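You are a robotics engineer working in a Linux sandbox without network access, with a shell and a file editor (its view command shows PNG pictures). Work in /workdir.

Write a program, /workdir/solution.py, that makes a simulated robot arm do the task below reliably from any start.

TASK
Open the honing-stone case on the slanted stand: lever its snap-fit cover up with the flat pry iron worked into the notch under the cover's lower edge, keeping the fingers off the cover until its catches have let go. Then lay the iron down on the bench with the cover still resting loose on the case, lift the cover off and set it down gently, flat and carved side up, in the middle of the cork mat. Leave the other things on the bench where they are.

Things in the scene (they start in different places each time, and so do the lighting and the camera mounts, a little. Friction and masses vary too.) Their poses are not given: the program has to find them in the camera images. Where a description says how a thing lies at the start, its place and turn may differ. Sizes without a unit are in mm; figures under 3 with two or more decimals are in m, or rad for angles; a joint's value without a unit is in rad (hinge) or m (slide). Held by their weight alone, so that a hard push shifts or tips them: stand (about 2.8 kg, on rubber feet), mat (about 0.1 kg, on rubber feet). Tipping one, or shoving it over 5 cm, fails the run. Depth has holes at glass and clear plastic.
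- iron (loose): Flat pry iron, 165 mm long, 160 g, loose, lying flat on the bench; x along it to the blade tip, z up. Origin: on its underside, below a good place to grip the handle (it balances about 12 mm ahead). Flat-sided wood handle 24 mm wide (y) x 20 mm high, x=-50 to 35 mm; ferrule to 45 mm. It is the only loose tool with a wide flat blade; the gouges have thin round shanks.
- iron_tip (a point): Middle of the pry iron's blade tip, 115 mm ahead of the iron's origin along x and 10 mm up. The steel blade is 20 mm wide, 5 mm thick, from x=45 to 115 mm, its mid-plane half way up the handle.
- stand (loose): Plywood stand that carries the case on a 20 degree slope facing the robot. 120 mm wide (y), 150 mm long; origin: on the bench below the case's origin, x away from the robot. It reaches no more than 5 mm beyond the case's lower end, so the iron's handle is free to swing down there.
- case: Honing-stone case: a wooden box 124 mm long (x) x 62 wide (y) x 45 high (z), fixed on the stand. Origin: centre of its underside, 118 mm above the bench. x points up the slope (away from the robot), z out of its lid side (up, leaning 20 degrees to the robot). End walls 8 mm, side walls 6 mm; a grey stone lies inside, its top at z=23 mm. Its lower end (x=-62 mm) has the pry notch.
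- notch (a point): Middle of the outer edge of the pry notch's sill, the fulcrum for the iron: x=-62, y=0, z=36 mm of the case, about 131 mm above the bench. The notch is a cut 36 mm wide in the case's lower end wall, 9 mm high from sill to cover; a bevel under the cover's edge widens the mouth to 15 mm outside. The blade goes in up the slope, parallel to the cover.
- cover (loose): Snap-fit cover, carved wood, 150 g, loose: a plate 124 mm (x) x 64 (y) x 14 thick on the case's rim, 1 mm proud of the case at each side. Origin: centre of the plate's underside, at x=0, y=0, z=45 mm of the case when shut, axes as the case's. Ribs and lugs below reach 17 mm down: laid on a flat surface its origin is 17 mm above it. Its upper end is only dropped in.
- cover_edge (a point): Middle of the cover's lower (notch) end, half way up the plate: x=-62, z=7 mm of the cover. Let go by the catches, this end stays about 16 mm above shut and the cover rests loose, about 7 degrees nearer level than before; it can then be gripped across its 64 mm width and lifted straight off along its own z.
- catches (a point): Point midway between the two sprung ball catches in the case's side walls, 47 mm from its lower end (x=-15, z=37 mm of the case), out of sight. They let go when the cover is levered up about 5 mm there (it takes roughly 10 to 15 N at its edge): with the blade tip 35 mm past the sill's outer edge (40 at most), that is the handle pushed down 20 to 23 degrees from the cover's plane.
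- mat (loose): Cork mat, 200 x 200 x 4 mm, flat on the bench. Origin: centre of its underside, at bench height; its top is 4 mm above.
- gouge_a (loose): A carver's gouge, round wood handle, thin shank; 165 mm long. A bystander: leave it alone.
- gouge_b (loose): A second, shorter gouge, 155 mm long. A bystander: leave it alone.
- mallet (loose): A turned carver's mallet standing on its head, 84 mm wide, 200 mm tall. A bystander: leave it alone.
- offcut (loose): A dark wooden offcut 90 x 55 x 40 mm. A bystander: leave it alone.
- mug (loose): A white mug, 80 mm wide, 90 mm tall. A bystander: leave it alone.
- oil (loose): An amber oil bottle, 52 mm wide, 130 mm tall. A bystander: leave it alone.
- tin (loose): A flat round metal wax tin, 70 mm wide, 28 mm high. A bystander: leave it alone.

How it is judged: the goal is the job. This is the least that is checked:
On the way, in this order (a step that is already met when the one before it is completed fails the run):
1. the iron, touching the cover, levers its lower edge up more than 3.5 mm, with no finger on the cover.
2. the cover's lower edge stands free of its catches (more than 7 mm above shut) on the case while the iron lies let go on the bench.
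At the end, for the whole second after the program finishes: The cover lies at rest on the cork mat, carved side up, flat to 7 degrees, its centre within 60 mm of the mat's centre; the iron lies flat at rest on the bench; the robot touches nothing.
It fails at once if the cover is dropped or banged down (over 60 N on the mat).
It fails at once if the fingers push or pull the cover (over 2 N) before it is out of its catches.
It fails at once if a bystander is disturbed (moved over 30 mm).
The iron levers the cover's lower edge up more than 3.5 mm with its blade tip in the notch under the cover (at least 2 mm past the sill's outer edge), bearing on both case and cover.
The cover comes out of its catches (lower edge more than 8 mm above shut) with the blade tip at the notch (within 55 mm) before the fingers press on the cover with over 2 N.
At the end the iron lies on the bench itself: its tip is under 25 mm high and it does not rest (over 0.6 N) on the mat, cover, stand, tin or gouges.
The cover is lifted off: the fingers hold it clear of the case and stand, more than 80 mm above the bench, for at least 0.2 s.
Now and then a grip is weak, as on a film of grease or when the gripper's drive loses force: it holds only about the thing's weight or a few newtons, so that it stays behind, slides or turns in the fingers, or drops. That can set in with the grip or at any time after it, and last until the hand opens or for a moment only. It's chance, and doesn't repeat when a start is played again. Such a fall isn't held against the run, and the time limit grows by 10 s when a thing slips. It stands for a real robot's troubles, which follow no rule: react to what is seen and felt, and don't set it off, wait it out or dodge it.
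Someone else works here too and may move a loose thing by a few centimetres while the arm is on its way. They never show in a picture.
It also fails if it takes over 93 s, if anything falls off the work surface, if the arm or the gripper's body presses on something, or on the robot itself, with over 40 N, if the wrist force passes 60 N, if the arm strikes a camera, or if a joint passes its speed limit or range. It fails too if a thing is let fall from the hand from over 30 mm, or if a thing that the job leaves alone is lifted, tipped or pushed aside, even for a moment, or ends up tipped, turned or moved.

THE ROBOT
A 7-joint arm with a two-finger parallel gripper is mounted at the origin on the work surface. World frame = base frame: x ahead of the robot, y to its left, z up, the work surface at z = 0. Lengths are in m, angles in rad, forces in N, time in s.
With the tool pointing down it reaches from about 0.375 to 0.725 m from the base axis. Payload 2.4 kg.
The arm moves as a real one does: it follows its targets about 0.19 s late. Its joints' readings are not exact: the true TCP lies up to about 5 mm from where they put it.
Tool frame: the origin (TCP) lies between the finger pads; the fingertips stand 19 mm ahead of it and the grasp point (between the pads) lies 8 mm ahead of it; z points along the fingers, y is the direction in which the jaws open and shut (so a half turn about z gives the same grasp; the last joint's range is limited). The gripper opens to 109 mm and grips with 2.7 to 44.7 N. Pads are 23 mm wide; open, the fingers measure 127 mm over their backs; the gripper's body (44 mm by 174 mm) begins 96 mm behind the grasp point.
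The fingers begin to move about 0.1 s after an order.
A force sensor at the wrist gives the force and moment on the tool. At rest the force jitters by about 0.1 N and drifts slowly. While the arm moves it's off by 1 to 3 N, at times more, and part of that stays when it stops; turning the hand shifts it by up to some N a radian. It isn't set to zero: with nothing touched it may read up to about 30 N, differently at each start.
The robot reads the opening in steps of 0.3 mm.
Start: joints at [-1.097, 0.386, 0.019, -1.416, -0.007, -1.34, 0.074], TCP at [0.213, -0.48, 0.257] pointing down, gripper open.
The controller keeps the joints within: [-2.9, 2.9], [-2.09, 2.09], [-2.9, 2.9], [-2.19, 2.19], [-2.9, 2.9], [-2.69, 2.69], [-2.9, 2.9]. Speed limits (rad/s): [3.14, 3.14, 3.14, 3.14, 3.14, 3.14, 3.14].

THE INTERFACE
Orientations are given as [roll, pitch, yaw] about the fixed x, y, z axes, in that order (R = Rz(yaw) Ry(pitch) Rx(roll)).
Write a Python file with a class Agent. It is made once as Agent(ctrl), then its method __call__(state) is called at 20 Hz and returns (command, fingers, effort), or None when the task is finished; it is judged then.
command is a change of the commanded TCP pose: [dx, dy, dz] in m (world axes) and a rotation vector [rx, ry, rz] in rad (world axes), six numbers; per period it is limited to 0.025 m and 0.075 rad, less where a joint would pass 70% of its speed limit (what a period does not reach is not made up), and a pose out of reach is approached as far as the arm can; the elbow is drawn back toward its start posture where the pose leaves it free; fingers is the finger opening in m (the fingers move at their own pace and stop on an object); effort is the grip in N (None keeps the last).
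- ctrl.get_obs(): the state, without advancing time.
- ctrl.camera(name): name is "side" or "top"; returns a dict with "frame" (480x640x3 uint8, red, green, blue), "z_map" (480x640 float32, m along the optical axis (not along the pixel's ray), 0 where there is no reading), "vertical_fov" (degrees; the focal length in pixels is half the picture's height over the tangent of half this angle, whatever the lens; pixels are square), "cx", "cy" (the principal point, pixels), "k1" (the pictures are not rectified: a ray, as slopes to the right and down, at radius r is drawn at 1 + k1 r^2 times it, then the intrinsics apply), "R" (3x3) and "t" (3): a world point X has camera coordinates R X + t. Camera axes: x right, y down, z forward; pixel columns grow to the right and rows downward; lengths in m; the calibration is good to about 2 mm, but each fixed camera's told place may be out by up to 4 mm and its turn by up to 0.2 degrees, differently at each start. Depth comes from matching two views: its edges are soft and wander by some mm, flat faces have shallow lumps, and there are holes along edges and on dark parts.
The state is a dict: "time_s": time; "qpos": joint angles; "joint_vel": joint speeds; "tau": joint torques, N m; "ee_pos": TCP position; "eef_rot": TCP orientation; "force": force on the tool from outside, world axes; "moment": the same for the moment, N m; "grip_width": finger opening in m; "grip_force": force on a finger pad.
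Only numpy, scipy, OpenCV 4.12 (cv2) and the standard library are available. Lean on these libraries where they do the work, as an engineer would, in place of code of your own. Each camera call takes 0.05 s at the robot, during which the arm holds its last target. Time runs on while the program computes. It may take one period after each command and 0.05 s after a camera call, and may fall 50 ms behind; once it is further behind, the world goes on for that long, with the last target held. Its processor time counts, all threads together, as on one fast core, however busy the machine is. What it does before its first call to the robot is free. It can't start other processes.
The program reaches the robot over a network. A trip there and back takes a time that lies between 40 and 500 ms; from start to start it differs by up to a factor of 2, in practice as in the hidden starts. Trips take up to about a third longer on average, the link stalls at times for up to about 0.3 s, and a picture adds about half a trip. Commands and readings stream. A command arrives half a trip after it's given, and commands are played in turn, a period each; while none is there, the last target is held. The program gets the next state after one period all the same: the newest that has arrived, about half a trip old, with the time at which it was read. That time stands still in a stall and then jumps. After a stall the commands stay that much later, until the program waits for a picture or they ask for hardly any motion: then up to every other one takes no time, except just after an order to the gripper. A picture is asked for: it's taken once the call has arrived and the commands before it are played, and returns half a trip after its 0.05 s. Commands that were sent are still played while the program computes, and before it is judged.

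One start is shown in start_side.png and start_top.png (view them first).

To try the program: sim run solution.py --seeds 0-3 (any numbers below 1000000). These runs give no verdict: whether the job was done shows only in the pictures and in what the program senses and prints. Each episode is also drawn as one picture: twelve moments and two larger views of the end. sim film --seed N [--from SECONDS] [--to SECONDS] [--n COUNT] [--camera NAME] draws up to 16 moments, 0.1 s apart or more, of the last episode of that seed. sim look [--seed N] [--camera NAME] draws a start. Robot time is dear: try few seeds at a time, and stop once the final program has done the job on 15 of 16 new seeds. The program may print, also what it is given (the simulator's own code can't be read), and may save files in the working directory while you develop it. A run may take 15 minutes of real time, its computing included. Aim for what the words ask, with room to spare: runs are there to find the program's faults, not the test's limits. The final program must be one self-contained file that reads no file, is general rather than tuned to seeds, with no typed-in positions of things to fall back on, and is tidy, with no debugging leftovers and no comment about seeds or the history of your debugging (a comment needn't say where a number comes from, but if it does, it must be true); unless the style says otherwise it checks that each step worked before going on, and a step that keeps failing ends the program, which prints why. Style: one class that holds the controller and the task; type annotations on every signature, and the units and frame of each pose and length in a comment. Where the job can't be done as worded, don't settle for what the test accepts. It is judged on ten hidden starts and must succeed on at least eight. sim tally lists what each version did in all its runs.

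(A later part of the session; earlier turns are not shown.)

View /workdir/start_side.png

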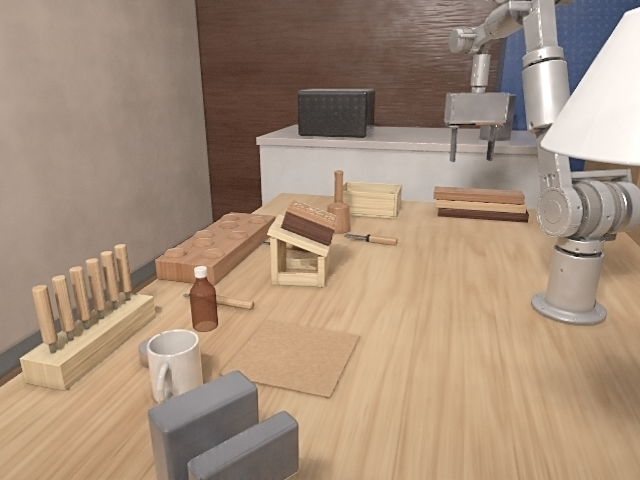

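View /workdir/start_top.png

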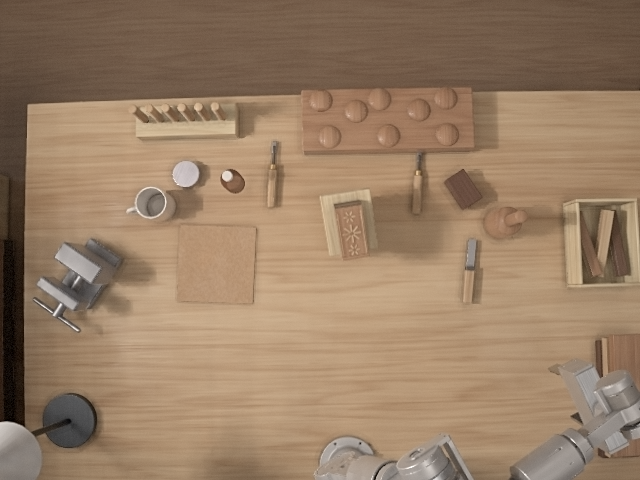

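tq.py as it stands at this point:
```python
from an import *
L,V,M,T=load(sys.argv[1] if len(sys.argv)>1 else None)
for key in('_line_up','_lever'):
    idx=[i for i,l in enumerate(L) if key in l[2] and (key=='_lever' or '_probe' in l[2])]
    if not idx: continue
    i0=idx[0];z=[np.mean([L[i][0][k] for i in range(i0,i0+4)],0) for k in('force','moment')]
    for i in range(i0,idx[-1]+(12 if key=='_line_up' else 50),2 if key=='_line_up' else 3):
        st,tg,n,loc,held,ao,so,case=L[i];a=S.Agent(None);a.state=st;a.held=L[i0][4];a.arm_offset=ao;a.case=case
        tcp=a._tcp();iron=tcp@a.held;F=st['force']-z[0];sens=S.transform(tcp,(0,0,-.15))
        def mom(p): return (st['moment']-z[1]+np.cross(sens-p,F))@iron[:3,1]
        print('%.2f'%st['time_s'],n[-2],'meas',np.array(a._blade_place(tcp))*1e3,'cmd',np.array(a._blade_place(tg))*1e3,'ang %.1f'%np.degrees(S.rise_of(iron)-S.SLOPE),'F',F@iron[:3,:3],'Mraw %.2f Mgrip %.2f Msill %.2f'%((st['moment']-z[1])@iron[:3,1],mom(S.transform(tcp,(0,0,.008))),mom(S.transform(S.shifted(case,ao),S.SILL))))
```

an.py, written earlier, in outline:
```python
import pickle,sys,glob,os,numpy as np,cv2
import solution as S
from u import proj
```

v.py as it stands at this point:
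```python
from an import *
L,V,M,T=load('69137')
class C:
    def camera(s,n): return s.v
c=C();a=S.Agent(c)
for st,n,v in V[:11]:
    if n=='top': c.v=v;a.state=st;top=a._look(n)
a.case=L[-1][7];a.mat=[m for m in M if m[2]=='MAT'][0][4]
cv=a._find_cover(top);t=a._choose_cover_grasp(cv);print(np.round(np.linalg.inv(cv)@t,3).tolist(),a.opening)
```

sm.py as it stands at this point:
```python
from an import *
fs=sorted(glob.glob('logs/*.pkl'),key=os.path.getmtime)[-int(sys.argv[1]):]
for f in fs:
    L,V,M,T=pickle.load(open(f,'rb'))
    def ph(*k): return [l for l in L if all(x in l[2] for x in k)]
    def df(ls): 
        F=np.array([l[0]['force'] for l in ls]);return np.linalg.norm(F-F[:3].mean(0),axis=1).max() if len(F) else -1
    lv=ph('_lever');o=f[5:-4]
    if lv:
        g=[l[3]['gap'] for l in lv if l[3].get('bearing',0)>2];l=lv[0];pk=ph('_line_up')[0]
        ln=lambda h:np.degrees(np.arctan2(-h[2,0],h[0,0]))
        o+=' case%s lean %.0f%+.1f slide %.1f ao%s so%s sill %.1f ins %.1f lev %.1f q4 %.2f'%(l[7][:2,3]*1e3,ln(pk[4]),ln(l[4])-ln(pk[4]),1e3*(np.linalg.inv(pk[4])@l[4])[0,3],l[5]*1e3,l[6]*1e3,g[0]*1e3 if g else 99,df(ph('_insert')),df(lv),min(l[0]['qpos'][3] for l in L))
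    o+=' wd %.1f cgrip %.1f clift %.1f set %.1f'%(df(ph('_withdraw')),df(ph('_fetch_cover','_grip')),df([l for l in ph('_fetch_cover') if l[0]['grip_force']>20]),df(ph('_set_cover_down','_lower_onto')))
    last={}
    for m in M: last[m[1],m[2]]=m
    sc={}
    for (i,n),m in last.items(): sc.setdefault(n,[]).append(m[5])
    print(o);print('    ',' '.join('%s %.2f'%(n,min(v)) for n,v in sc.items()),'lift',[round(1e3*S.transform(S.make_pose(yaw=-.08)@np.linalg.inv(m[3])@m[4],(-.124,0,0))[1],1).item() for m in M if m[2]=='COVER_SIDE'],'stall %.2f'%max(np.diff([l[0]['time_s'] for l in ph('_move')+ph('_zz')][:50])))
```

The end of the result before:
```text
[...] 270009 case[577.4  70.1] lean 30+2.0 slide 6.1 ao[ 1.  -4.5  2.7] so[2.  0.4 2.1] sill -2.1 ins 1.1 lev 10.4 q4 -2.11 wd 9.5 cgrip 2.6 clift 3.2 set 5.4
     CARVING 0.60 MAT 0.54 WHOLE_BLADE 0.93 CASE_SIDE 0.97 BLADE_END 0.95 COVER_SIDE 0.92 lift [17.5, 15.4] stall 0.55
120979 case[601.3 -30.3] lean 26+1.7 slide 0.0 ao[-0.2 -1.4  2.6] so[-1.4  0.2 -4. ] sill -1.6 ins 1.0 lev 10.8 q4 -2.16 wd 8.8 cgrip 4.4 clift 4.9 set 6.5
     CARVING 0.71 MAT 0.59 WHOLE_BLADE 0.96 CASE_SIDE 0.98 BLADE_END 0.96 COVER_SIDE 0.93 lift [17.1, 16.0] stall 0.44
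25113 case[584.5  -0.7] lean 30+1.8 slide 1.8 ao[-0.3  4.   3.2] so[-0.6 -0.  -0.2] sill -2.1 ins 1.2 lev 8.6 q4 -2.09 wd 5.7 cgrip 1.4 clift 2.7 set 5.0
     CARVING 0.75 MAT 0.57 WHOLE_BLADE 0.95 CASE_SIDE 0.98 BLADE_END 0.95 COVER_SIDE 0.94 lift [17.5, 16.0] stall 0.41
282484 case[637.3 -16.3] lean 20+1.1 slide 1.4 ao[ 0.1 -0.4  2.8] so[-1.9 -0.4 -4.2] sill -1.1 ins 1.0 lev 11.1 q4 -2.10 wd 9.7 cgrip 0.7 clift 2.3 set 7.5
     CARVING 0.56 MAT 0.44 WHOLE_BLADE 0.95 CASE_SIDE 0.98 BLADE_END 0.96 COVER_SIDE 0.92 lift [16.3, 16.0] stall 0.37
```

```bash
cd /workdir; python3 an.py 69137 r 53.6 55.4 | cut -c1-160; python3 an.py 69137 r 8.0 9.8 | cut -c1-160; python3 tq.py 138758 | head -42| cut -c1-110; python3 an.py 282484 mv | tail -22; cat > v.py <<'E'
from an import *
L,V,M,T=load('120979')
q=np.array([l[0]['qpos'] for l in L]);i=q[:,3].argmin();print(L[i][0]['time_s'],L[i][2],np.round(q[i],2).tolist())
E
python3 v.py
```

View /workdir/pics/a.png

```text
53.62 ['_fetch_cover', '_grip', '_wait'] [554.1   6.5 185.6] [554.2   6.2 185.6] [-0.8 -0.1 -0.2] [-0.03, 0.1, 0.14] w100.0 g0.0
53.72 ['_fetch_cover', '_grip', '_wait'] [554.1   6.5 185.6] [554.1   6.2 185.4] [-0.7 -0.3 -0.4] [-0.05, 0.1, 0.15] w100.0 g0.0
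53.83 ['_fetch_cover', '_grip', '_wait'] [554.1   6.5 185.6] [554.    6.2 185.3] [-0.7  0.1 -0.4] [-0.04, 0.1, 0.15] w93.1 g0.0
53.92 ['_fetch_cover', '_grip', '_wait'] [554.1   6.5 185.6] [553.8   6.1 185.1] [-0.5 -0.1 -0.3] [-0.03, 0.08, 0.15] w79.3 g0.0
54.02 ['_fetch_cover', '_grip', '_wait'] [554.1   6.5 185.6] [553.7   6.1 185. ] [-0.6 -0.4 -0.5] [-0.04, 0.1, 0.15] w64.8 g0.0
54.12 ['_fetch_cover', '_grip', '_wait'] [554.1   6.5 185.6] [553.7   6.2 185. ] [-0.9 -0.3 -0.6] [-0.03, 0.15, 0.15] w63.8 g30.0
54.23 ['_fetch_cover', '_grip', '_wait'] [554.1   6.5 185.6] [553.8   6.2 185.1] [-0.9 -0.1 -0.8] [-0.04, 0.22, 0.17] w64.0 g17.2
54.33 ['_fetch_cover', '_grip', '_wait'] [554.1   6.5 185.6] [553.9   6.2 185.1] [-1.3 -0.4 -0.8] [-0.05, 0.24, 0.14] w64.0 g9.3
54.42 ['_fetch_cover', '_grip', '_wait'] [554.1   6.5 185.6] [554.2   6.2 185.4] [-1.2 -0.3 -0.9] [-0.05, 0.22, 0.15] w64.0 g9.2
54.52 ['_fetch_cover', '_grip', '_wait'] [554.1   6.5 185.6] [554.3   6.2 185.5] [-0.8 -0.2 -0.7] [-0.05, 0.22, 0.15] w64.0 g9.2
54.62 ['_fetch_cover', '_grip', '_wait'] [554.1   6.5 185.6] [554.4   6.2 185.6] [-0.9 -0.3 -1. ] [-0.04, 0.23, 0.16] w64.0 g9.2
54.73 ['_fetch_cover', '_grip', '_wait'] [554.1   6.5 185.6] [554.5   6.2 185.6] [-1.3 -0.5 -1. ] [-0.04, 0.21, 0.16] w64.0 g9.2
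54.83 ['_fetch_cover', '_grip', '_wait'] [554.1   6.5 185.6] [554.5   6.2 185.6] [-1.1 -0.2 -1. ] [-0.05, 0.23, 0.15] w64.0 g9.2
54.92 ['_fetch_cover', '_grip', '_release'] [554.1   6.5 185.6] [554.5   6.2 185.7] [-1.3 -0.4 -0.8] [-0.06, 0.22, 0.16] w64.0 g9.2
55.02 ['_fetch_cover', '_grip', '_release'] [554.1   6.5 185.6] [554.5   6.2 185.7] [-1.1 -0.3 -0.7] [-0.05, 0.23, 0.15] w64.0 g9.2
55.12 ['_fetch_cover', '_grip', '_release'] [554.1   6.5 185.6] [555.    6.2 186.1] [-0.4 -0.2  0. ] [-0.05, 0.09, 0.15] w70.9 g0.0
55.23 ['_fetch_cover', '_grip', '_release'] [554.1   6.5 185.6] [554.9   6.2 186.1] [-0.5 -0.3  0.1] [-0.04, 0.09, 0.15] w84.7 g0.0
55.33 ['_run', '_retry', '_wait'] [554.1   6.5 185.6] [554.8   6.2 185.9] [-0.3 -0.5 -0. ] [-0.04, 0.1, 0.16] w97.2 g0.0
8.05 ['_lift_iron', '_grip', '_wait'] [ 417.3 -329.4   28. ] [ 417.7 -329.8   24.9] [0.3 0.9 6.5] [0.09, 0.23, 0.06] w64.0 g3.1
8.17 ['_lift_iron', '_grip', '_wait'] [ 417.3 -329.4   28. ] [ 417.7 -329.7   25. ] [0.6 0.3 4.3] [-0.03, -0.03, 0.12] w64.0 g1.9
8.27 ['_lift_iron', '_grip', '_wait'] [ 417.3 -329.4   28. ] [ 417.6 -330.1   25.2] [ 0.1 -2.1  1.4] [-0.35, -0.24, 0.3] w62.2 g0.5
8.37 ['_lift_iron', '_grip', '_wait'] [ 417.3 -329.4   28. ] [ 416.8 -330.    25.6] [-0.  -0.3  0.4] [-0.05, -0.3, 0.17] w50.5 g0.0
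8.47 ['_lift_iron', '_grip', '_wait'] [ 417.3 -329.4   28. ] [ 416.3 -330.4   26.4] [-0.5  0.7 -0.2] [0.04, -0.32, 0.11] w36.0 g0.1
8.57 ['_lift_iron', '_grip', '_wait'] [ 417.3 -329.4   28. ] [ 416.5 -331.    26.9] [ 0.1 -1.8 -1.5] [-0.22, -0.52, 0.27] w23.7 g44.0
8.67 ['_lift_iron', '_grip', '_wait'] [ 417.3 -329.4   28. ] [ 416.7 -330.2   27.2] [-1.1  0.2 -1.2] [-0.03, -0.4, 0.13] w23.7 g44.0
8.77 ['_lift_iron', '_grip', '_wait'] [ 417.3 -329.4   28. ] [ 417.3 -329.9   27.4] [-0.2 -1.  -1.8] [-0.11, -0.52, 0.19] w23.7 g44.0
8.87 ['_lift_iron', '_move', '_tick'] [ 417.2 -329.4   28.1] [ 417.6 -329.5   27.6] [-0.3 -0.8 -1.3] [-0.08, -0.49, 0.17] w23.7 g44.0
8.97 ['_lift_iron', '_move', '_tick'] [ 416.1 -329.4   30.2] [ 417.9 -329.3   27.8] [-0.6 -0.6 -1.3] [-0.08, -0.48, 0.18] w24.0 g2.7
9.06 ['_lift_iron', '_move', '_tick'] [ 412.7 -329.1   36.6] [ 418.  -329.2   28. ] [-0.2 -0.9 -1.5] [-0.08, -0.5, 0.19] w24.0 g2.7
9.16 ['_lift_iron', '_move', '_tick'] [ 407.4 -328.7   46.3] [ 418.  -329.2   28.7] [-0.2 -0.9 -1.7] [-0.08, -0.5, 0.17] w24.0 g2.7
9.27 ['_lift_iron', '_move', '_tick'] [ 401.6 -328.2   56.7] [ 417.  -329.3   32.7] [-0.1  1.   0. ] [-0.08, -0.35, 0.18] w24.0 g2.8
9.37 ['_lift_iron', '_move', '_tick'] [ 396.4 -327.8   65.8] [ 413.7 -328.8   39.3] [ 0.  -0.5  0.4] [-0.11, -0.38, 0.2] w24.0 g2.7
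9.46 ['_run', '_retry', '_wait'] [ 394.5 -327.7   69.1] [ 409.1 -328.    47.5] [ 0.2 -0.   0.6] [-0.07, -0.3, 0.17] w10.7 g0.0
9.57 ['_run', '_retry', '_wait'] [ 394.5 -327.7   69.1] [ 403.4 -327.4   57.6] [ 0.1 -0.5  0.8] [-0.05, -0.3, 0.17] w1.0 g0.0
9.67 ['_run', '_retry', '_wait'] [ 394.5 -327.7   69.1] [ 398.7 -327.9   65.1] [-0.7 -0.3  1.2] [-0.06, -0.28, 0.18] w2.0 g0.0
9.77 ['_run', '_retry', '_wait'] [ 394.5 -327.7   69.1] [ 395.9 -328.5   68. ] [-0.1 -0.4  0.7] [-0.06, -0.29, 0.18] w14.0 g0.0
15.85 _probe meas [ 9.4 28.1] cmd [ 9.  27.7] ang 0.1 F [-0.   0.2  0. ] Mraw -0.00 Mgrip -0.01 Msill -0.00
15.94 _probe meas [ 9.6 28. ] cmd [ 9.  27.1] ang 0.1 F [0. 0. 0.] Mraw 0.00 Mgrip 0.01 Msill 0.01
16.04 _probe meas [ 9.7 27.9] cmd [ 9.  26.5] ang 0.1 F [0.2 0.1 0.1] Mraw 0.00 Mgrip 0.04 Msill 0.05
16.14 _probe meas [10.  27.8] cmd [ 9.  25.9] ang 0.1 F [ 0.3 -0.2 -0.3] Mraw -0.01 Mgrip 0.05 Msill 0.03
16.25 _probe meas [10.5 27.6] cmd [ 9.  25.3] ang 0.2 F [0.5 0.1 0.2] Mraw -0.00 Mgrip 0.07 Msill 0.10
16.35 _probe meas [10.5 27. ] cmd [ 9.  24.7] ang 0.2 F [-0.2  0.7 -0.1] Mraw -0.01 Mgrip -0.04 Msill -0.06
16.45 _probe meas [10.1 26.2] cmd [ 9.  24.1] ang 0.1 F [-0.  -0.2 -0. ] Mraw 0.01 Mgrip 0.00 Msill -0.00
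16.55 _probe meas [ 9.8 25.5] cmd [ 9.  23.5] ang 0.1 F [ 0.3 -0.   0. ] Mraw 0.00 Mgrip 0.05 Msill 0.06
16.65 _probe meas [ 9.6 24.8] cmd [ 9.  22.9] ang 0.1 F [ 0.6 -0.3  1.2] Mraw -0.03 Mgrip -0.01 Msill 0.12
16.75 _move meas [ 9.6 24.4] cmd [ 9.4 25. ] ang 0.1 F [ 0.5 -0.4  2.7] Mraw -0.06 Mgrip -0.13 Msill 0.14
16.85 _move meas [ 9.5 24.1] cmd [ 7.4 27.9] ang 0.1 F [0.3 0.  3.7] Mraw -0.09 Mgrip -0.24 Msill 0.12
16.94 _move meas [ 9.6 24. ] cmd [ 3.1 29.4] ang 0.1 F [0.1 0.2 4.2] Mraw -0.13 Mgrip -0.33 Msill 0.07
17.04 _move meas [ 8.7 24.4] cmd [-1.8 29.4] ang 0.3 F [0.5 0.3 1.2] Mraw -0.16 Mgrip -0.16 Msill -0.03
17.13 _move meas [ 5.1 25.8] cmd [-6.6 29.3] ang 0.3 F [ 0.4  0.3 -0.5] Mraw 0.01 Mgrip 0.11 Msill 0.07
17.24 _move meas [ 0.6 27.6] cmd [-8.9 26.6] ang 0.5 F [ 0.1  0.4 -0.5] Mraw 0.01 Mgrip 0.05 Msill 0.00
22.20 _mean_force meas [34.7  2.8] cmd [35.   2.8] ang 0.0 F [-0.   0.3  0.2] Mraw -0.00 Mgrip -0.02 Msill -0.
22.34 _mean_force meas [35.1  2.9] cmd [35.   2.8] ang 0.0 F [ 0.   0.  -0.1] Mraw 0.00 Mgrip 0.01 Msill 0.01
22.50 _lever meas [35.2  2.8] cmd [35.   2.5] ang 0.0 F [0.1 0.  0.4] Mraw 0.01 Mgrip -0.00 Msill 0.03
22.65 _lever meas [35.3  2.9] cmd [35.   1.9] ang 0.0 F [-0.4 -0.2  0.3] Mraw 0.00 Mgrip -0.07 Msill -0.05
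22.80 _lever meas [35.1  2.5] cmd [35.   1.4] ang 0.0 F [ 0.1 -0.2  0.4] Mraw 0.01 Mgrip 0.01 Msill 0.04
22.95 _lever meas [35.3  2. ] cmd [35.   0.9] ang 0.0 F [ 0.2 -0.1  0.3] Mraw 0.01 Mgrip 0.02 Msill 0.04
23.10 _lever meas [35.4  1.7] cmd [35.   0.4] ang 0.0 F [-0.3  0.1  1.8] Mraw 0.10 Mgrip -0.05 Msill 0.07
23.24 _lever meas [35.4  1.4] cmd [35.   0.1] ang 0.0 F [-0.6  0.2  3.5] Mraw 0.20 Mgrip -0.07 Msill 0.15
23.39 _lever meas [35.9  1.1] cmd [35.  -0.1] ang 0.1 F [-1.4 -0.4  4.6] Mraw 0.32 Mgrip -0.13 Msill 0.16
23.54 _lever meas [36.2 -0.2] cmd [35.  -0.1] ang 0.5 F [-1.   0.1  9.2] Mraw 0.24 Mgrip -0.39 Msill 0.22
23.70 _lever meas [36.1 -0.9] cmd [35.  -0.1] ang 1.6 F [-0.4  0.3  9.3] Mraw 0.23 Mgrip -0.31 Msill 0.31
23.85 _lever meas [36.2 -0.9] cmd [35.  -0.1] ang 2.9 F [-0.6  0.4 10.4] Mraw 0.26 Mgrip -0.37 Msill 0.33
24.00 _lever meas [36.1 -0.8] cmd [35.  -0.1] ang 4.3 F [ 0.1  0.6 11.2] Mraw 0.29 Mgrip -0.28 Msill 0.47
24.14 _lever meas [36.2 -0.7] cmd [35.  -0.1] ang 5.5 F [ 0.4  0.7 12.4] Mraw 0.38 Mgrip -0.21 Msill 0.63
24.30 _lever meas [36.2 -0.5] cmd [35.  -0.1] ang 7.0 F [ 1.2  0.3 12.3] Mraw 0.46 Mgrip 0.00 Msill 0.84
24.44 _lever meas [36.2 -0.4] cmd [35.  -0.1] ang 8.2 F [ 0.9  0.8 14.1] Mraw 0.56 Mgrip -0.04 Msill 0.91
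24.60 _lever meas [36.3 -0.5] cmd [35.  -0.1] ang 9.7 F [ 1.   0.1 13.9] Mraw 0.53 Mgrip -0.05 Msill 0.89
24.75 _lever meas [36.4 -0.6] cmd [35.  -0.1] ang 11.1 F [ 1.6  0.  12.9] Mraw 0.43 Mgrip -0.01 Msill 0.87
24.89 _lever meas [36.4 -0.7] cmd [35.  -0.1] ang 12.3 F [ 1.6  0.2 12.1] Mraw 0.34 Mgrip -0.05 Msill 0.78
25.04 _lever meas [36.5 -0.7] cmd [35.  -0.1] ang 13.7 F [ 1.1 -0.3 11.9] Mraw 0.26 Mgrip -0.20 Msill 0.60
25.18 _lever meas [36.4 -0.9] cmd [35.  -0.1] ang 15.0 F [ 1.2 -0.1 10.8] Mraw 0.16 Mgrip -0.23 Msill 0.51
25.29 _lever meas [36.4 -1.1] cmd [35.  -0.1] ang 16.0 F [ 1.5 -0.1 10.5] Mraw 0.13 Mgrip -0.20 Msill 0.52
25.49 _lever meas [36.5 -1.1] cmd [35.  -0.1] ang 17.7 F [ 1.3  0.4 10.4] Mraw 0.09 Mgrip -0.25 Msill 0.46
25.65 _lever meas [36.5 -1.1] cmd [35.  -0.1] ang 18.9 F [ 2.4  0.3 10.4] Mraw 0.09 Mgrip -0.10 Msill 0.61
25.78 _lever meas [36.2 -1.2] cmd [35.  -0.1] ang 20.0 F [ 1.7  0.5 10.2] Mraw 0.15 Mgrip -0.12 Msill 0.58
25.95 _lever meas [36.1 -1.2] cmd [35.  -0.1] ang 21.5 F [ 1.2 -0.1  9.6] Mraw 0.20 Mgrip -0.12 Msill 0.54
26.10 _lever meas [35.6 -1.2] cmd [35.  -0.1] ang 22.8 F [ 1.8  0.4 10.1] Mraw 0.24 Mgrip -0.01 Msill 0.68
10.4 2 CARVING 0.60 [0. 0.] 0.0
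10.4 3 CASE_SIDE 0.98 [-3. -3.] -0.0
10.4 3 CASE_SIDE 0.98 [-0.3 -0.3] -0.0
10.4 2 BLADE_END 0.95 [1. 0.] -0.0
10.4 2 BLADE_END 0.96 [0.4 0.4] -0.0
25.1 4 COVER_SIDE 0.92 [3.1 1.4] -2.5
28.5 5 COVER_SIDE 0.93 [-2.9  1.6] -2.0
36.2 6 WHOLE_BLADE 0.94 [  98.7 -175.1] -18.0
36.2 6 WHOLE_BLADE 0.95 [1. 1.] 0.0
36.2 6 MAT 0.84 [-4.  -0.2] 2.3
36.2 7 CARVING 0.57 [0. 0.] -0.0
36.2 7 CARVING 0.59 [0.6 0. ] 0.0
36.2 8 CASE_SIDE 0.98 [-3. -3.] -0.0
36.2 8 CASE_SIDE 0.98 [-0.3 -0.3] -0.0
38.9 9 CASE_SIDE 0.98 [-3. -3.] -0.0
38.9 9 CASE_SIDE 0.98 [-0.3 -0.3] -0.0
45.9 10 MAT 0.44 [ -6.  -16.8] 6.9
52.0 11 CARVING 0.18 [-18. -50.] -0.0
52.0 11 CARVING 0.14 [ 4.4 -3.9] 3.4
52.0 11 CARVING 0.44 [-1.1  1.7] 32.4
52.0 11 CARVING 0.56 [ 0.6 -0.6] -1.7
52.0 12 MAT 0.72 [0. 0.] -2.3
2.45 ['_run', '_retry', '_pry_cover', '_fetch_iron', '_locate_iron', '_travel', '_move', '_tick'] [-0.19, 0.06, 0.29, -2.16, -0.03, -0.92, 0.85]
```

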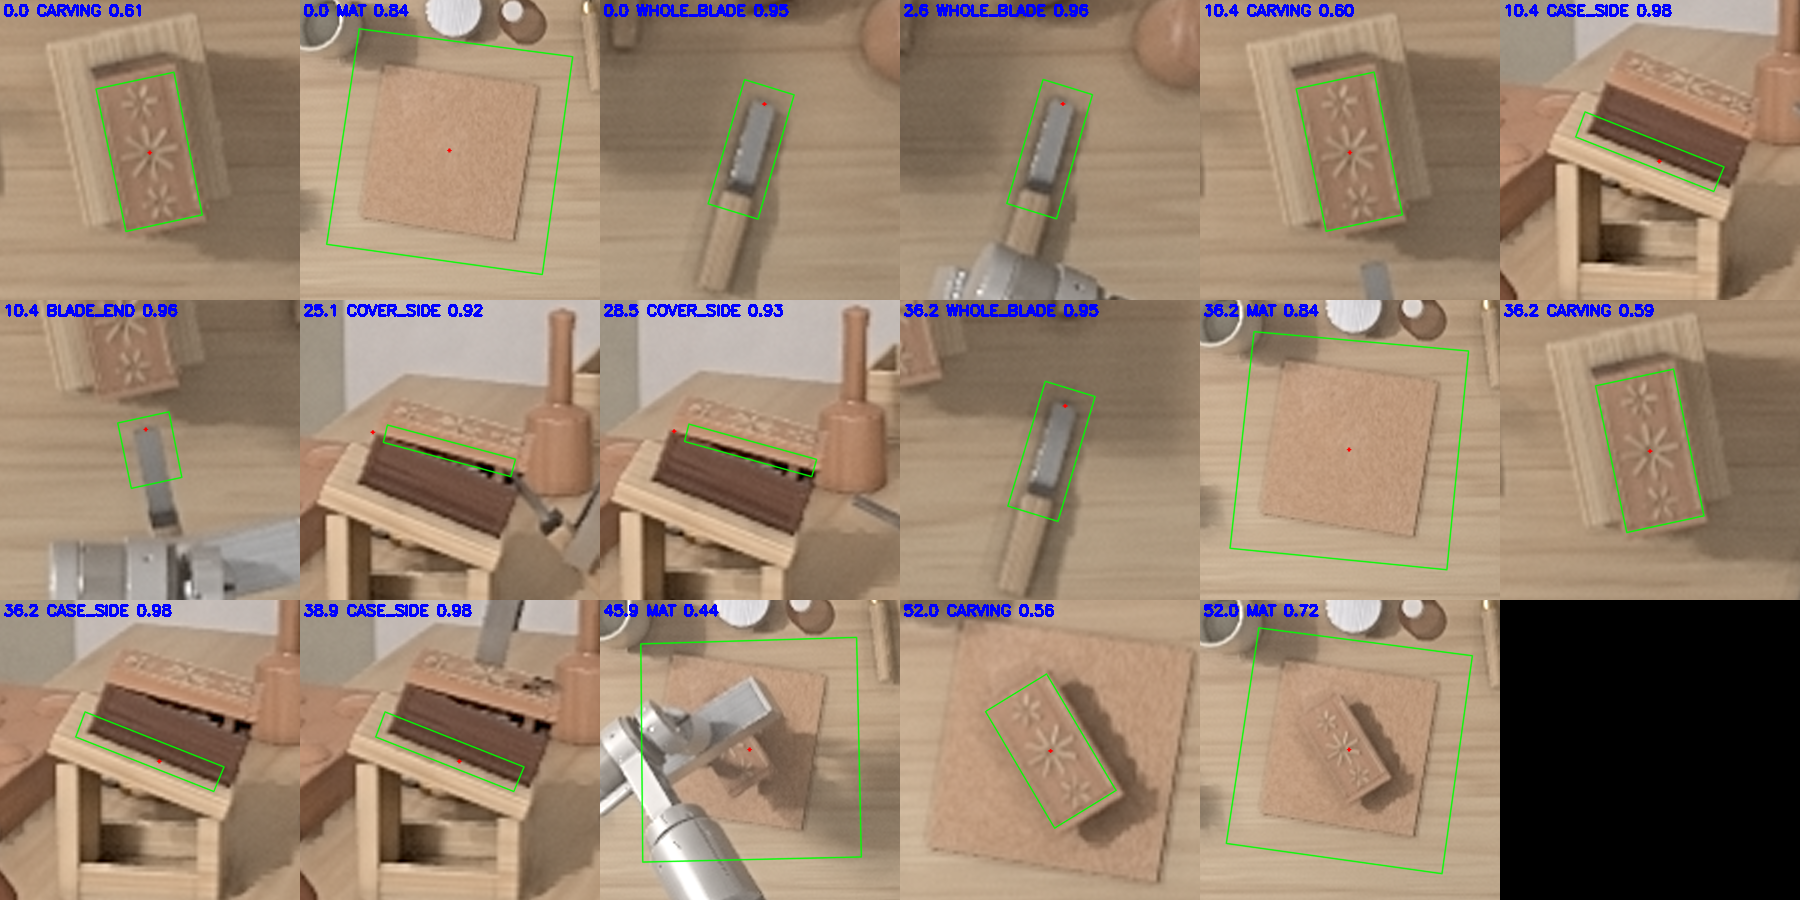

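```bash
cd /workdir; python3 tq.py 69137 2>/dev/null| cut -c1-110 | sed -n '8,45p'; cat > v.py <<'E'
from an import *
for f in sorted(glob.glob('logs/*.pkl'),key=os.path.getmtime):
    L,V,M,T=pickle.load(open(f,'rb'));o=[]
    for key in('_line_up','_lever'):
        idx=[i for i,l in enumerate(L) if key in l[2] and (key=='_lever' or '_probe' in l[2])]
        if not idx: continue
        i0=idx[0];z=[np.mean([L[i][0][k] for i in range(i0,i0+4)],0) for k in('force','moment')];m=[]
        n=next((j for j in range(1,len(idx)) if idx[j]!=idx[j-1]+1),len(idx))
        for i in range(i0,i0+n+8 if key=='_line_up' else i0+min(n,55)):
            st=L[i][0];a=S.Agent(None);a.state=st;tcp=a._tcp();iron=tcp@L[i0][4];F=st['force']-z[0]
            m.append(((st['moment']-z[1]+np.cross(S.transform(tcp,(0,0,-.15))-S.transform(tcp,(0,0,.008)),F))@iron[:3,1],F@iron[:3,2]))
        m=np.array(m);o+=[np.convolve(m[:,0],np.ones(3)/3).min(),np.convolve(m[:,1],np.ones(3)/3).max()]
    g=[l[0]['grip_force'] for l in L if '_travel' in l[2] and l[0]['grip_force']>0]
    print(f,np.round(o,2).tolist(),round(min(g),1))
E
python3 v.py
```

```text
24.54 _probe meas [ 9.5 26.4] cmd [ 9.  23.5] ang 0.1 F [-0.4 -0.2  0.3] Mraw 0.00 Mgrip -0.08 Msill -0.06
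24.64 _probe meas [ 9.5 25.8] cmd [ 9.  22.9] ang 0.1 F [-0.3  0.3  0.1] Mraw 0.00 Mgrip -0.05 Msill -0.06
24.74 _probe meas [ 9.6 25.2] cmd [ 9.  22.3] ang 0.1 F [ 0.  -0.1  0.5] Mraw -0.01 Mgrip -0.04 Msill 0.01
24.84 _probe meas [ 9.6 24.6] cmd [ 9.  21.7] ang 0.1 F [0.2 0.3 0. ] Mraw -0.01 Mgrip 0.01 Msill 0.02
24.94 _probe meas [ 9.6 24. ] cmd [ 9.  21.1] ang 0.1 F [-0.1 -0.   0.5] Mraw -0.01 Mgrip -0.06 Msill -0.02
25.04 _probe meas [ 9.7 23.4] cmd [ 9.  20.5] ang 0.1 F [-0.5 -0.1  0.4] Mraw 0.00 Mgrip -0.10 Msill -0.08
25.14 _probe meas [ 9.7 22.8] cmd [ 9.  19.9] ang 0.1 F [-0.3 -0.   0.1] Mraw -0.00 Mgrip -0.06 Msill -0.05
25.24 _probe meas [ 9.8 22.2] cmd [ 9.  19.3] ang 0.1 F [-0.   0.2  0.5] Mraw -0.02 Mgrip -0.06 Msill -0.01
25.34 _probe meas [ 9.8 21.7] cmd [ 9.  18.7] ang 0.1 F [ 0.4  0.3 -0. ] Mraw -0.01 Mgrip 0.06 Msill 0.07
25.44 _probe meas [ 9.9 21.1] cmd [ 9.  18.1] ang 0.1 F [ 0.1 -0.2  0.1] Mraw -0.00 Mgrip -0.00 Msill 0.01
25.54 _probe meas [ 9.9 20.5] cmd [ 9.  17.5] ang 0.1 F [0.3 0.2 0.1] Mraw -0.01 Mgrip 0.02 Msill 0.04
25.64 _back_off meas [ 9.9 20.1] cmd [ 9.9 20.1] ang 0.1 F [-0.3 -0.   2.3] Mraw 0.05 Mgrip -0.17 Msill 0.03
25.74 _move meas [ 9.8 19.6] cmd [ 8.8 20.9] ang 0.1 F [-0.3  0.2  4.1] Mraw 0.11 Mgrip -0.26 Msill 0.11
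25.84 _move meas [ 9.8 19.2] cmd [ 5.6 23.2] ang 0.1 F [ 0.1 -0.1  5.6] Mraw 0.07 Mgrip -0.35 Msill 0.16
25.94 _move meas [ 9.7 18.7] cmd [ 1.7 24.8] ang 0.1 F [ 0.5 -0.1  7.2] Mraw 0.03 Mgrip -0.47 Msill 0.20
26.04 _move meas [ 9.6 18.6] cmd [-3.2 24.8] ang 0.1 F [ 0.6 -0.2  6.8] Mraw 0.04 Mgrip -0.42 Msill 0.22
26.14 _move meas [ 9.2 19. ] cmd [-8.2 24.6] ang -0.1 F [ 1.3 -0.3  4.9] Mraw -0.15 Mgrip -0.36 Msill 0.13
31.64 _mean_force meas [34.6  2.8] cmd [35.   2.8] ang 0.1 F [-0.   0.1  0.1] Mraw -0.01 Mgrip -0.02 Msill -0.
31.79 _mean_force meas [35.2  2.8] cmd [35.   2.8] ang 0.1 F [-0.  -0.1 -0. ] Mraw 0.01 Mgrip 0.00 Msill 0.00
31.94 _lever meas [35.3  2.8] cmd [35.   2.4] ang 0.1 F [-0.1 -0.1  0.2] Mraw 0.01 Mgrip -0.02 Msill -0.01
32.09 _lever meas [35.4  2.8] cmd [35.   1.9] ang 0.1 F [-0.4 -0.1 -0.1] Mraw 0.01 Mgrip -0.03 Msill -0.04
32.24 _lever meas [35.2  2.5] cmd [35.   1.4] ang 0.0 F [ 0.1 -0.4  0.3] Mraw 0.00 Mgrip -0.00 Msill 0.02
32.39 _lever meas [35.4  1.9] cmd [35.   0.8] ang 0.0 F [-0.4  0.1 -0.1] Mraw -0.01 Mgrip -0.06 Msill -0.07
32.54 _lever meas [35.6  1.4] cmd [35.   0.3] ang 0.1 F [-0.2  0.1 -0. ] Mraw 0.01 Mgrip -0.01 Msill -0.02
32.69 _lever meas [35.7  0.9] cmd [35.  -0.2] ang 0.1 F [ 0.   0.3 -0.1] Mraw 0.01 Mgrip 0.02 Msill 0.01
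32.84 _lever meas [35.8  0.4] cmd [35.  -0.8] ang 0.1 F [-0.3  0.4  0.1] Mraw 0.01 Mgrip -0.03 Msill -0.03
32.99 _lever meas [35.9 -0.2] cmd [35.  -1.3] ang 0.1 F [-0.3  0.  -0.6] Mraw 0.01 Mgrip 0.01 Msill -0.03
33.14 _lever meas [35.8 -0.5] cmd [35.  -1.8] ang 0.1 F [-0.6  0.4  1.6] Mraw 0.09 Mgrip -0.12 Msill -0.02
33.29 _lever meas [35.8 -0.9] cmd [35.  -2.2] ang 0.1 F [-0.7  0.7  3.6] Mraw 0.21 Mgrip -0.18 Msill 0.06
33.44 _lever meas [35.8 -1.1] cmd [35.  -2.3] ang 0.1 F [0.2 0.4 5.4] Mraw 0.17 Mgrip -0.26 Msill 0.11
33.59 _lever meas [35.5 -2.8] cmd [35.  -2.4] ang 0.4 F [ 1.2 -0.   7.2] Mraw 0.09 Mgrip -0.34 Msill 0.16
33.74 _lever meas [35.4 -3.4] cmd [35.  -2.4] ang 1.4 F [1.8 0.3 8.7] Mraw 0.09 Mgrip -0.39 Msill 0.21
33.88 _lever meas [35.4 -3.5] cmd [35.  -2.4] ang 2.7 F [1.6 0.5 8.9] Mraw 0.08 Mgrip -0.43 Msill 0.18
34.04 _lever meas [34.7 -3.4] cmd [35.  -2.4] ang 4.0 F [1.8 0.2 7.4] Mraw 0.10 Mgrip -0.27 Msill 0.25
34.11 _lever meas [34.7 -3.5] cmd [35.  -2.4] ang 4.6 F [1.5 0.2 6.8] Mraw 0.10 Mgrip -0.26 Msill 0.22
34.34 _lever meas [34.5 -3.2] cmd [35.  -2.4] ang 6.3 F [0.6 0.3 5.1] Mraw 0.14 Mgrip -0.20 Msill 0.16
34.49 _lever meas [34.6 -3. ] cmd [35.  -2.5] ang 6.8 F [0.5 0.5 3.5] Mraw 0.24 Mgrip 0.01 Msill 0.26
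34.63 _lever meas [34.6 -2.9] cmd [35.  -2.7] ang 7.7 F [-0.1 -0.5  2.6] Mraw 0.26 Mgrip 0.03 Msill 0.21
logs/0.030_0.589.pkl [-0.33, 4.12, -0.53, 9.79] 30.0
logs/0.018_0.571.pkl [-0.43, 6.56, -0.42, 10.27] 30.0
logs/0.016_0.595.pkl [-0.38, 4.71, -0.48, 8.63] 30.0
logs/0.015_0.580.pkl [-0.23, 2.93, -0.61, 8.49] 30.0
logs/-0.006_0.594.pkl [-0.43, 7.19, -0.5, 8.88] 30.0
logs/0.012_0.588.pkl [-0.34, 4.61, -0.48, 9.81] 30.0
logs/172042.pkl [-0.31, 4.69, -0.36, 9.54] 10.6
logs/136324.pkl [-0.02, 1.02, -0.48, 9.37] 2.7
logs/300585.pkl [-0.37, 6.16, -0.37, 8.08] 0.0
logs/257773.pkl [-0.29, 4.87, -0.48, 11.31] 2.7
logs/26074.pkl [-0.47, 6.25, -0.43, 8.05] 30.0
logs/104969.pkl [-0.32, 3.95, -0.49, 9.06] 13.9
logs/143256.pkl [-0.42, 6.62, -0.48, 8.9] 2.7
logs/6662.pkl [-0.29, 4.0, -0.45, 9.82] 2.7
logs/315162.pkl [-0.33, 4.7, -0.5, 9.4] 2.7
logs/221853.pkl [-0.56, 6.99, -0.46, 8.03] 30.0
logs/69137.pkl [-0.43, 6.82, -0.44, 8.64] 30.0
logs/138758.pkl [-0.34, 4.04, -0.39, 14.06] 30.0
logs/246292.pkl [-0.23, 3.4, -0.62, 9.53] 30.0
logs/270009.pkl [-0.12, 2.96, -0.46, 8.67] 30.0
logs/120979.pkl [-0.39, 4.56, -0.47, 8.83] 30.0
logs/25113.pkl [-0.49, 6.4, -0.41, 8.14] 30.0
logs/282484.pkl [-0.33, 3.8, -0.53, 10.01] 30.0
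```

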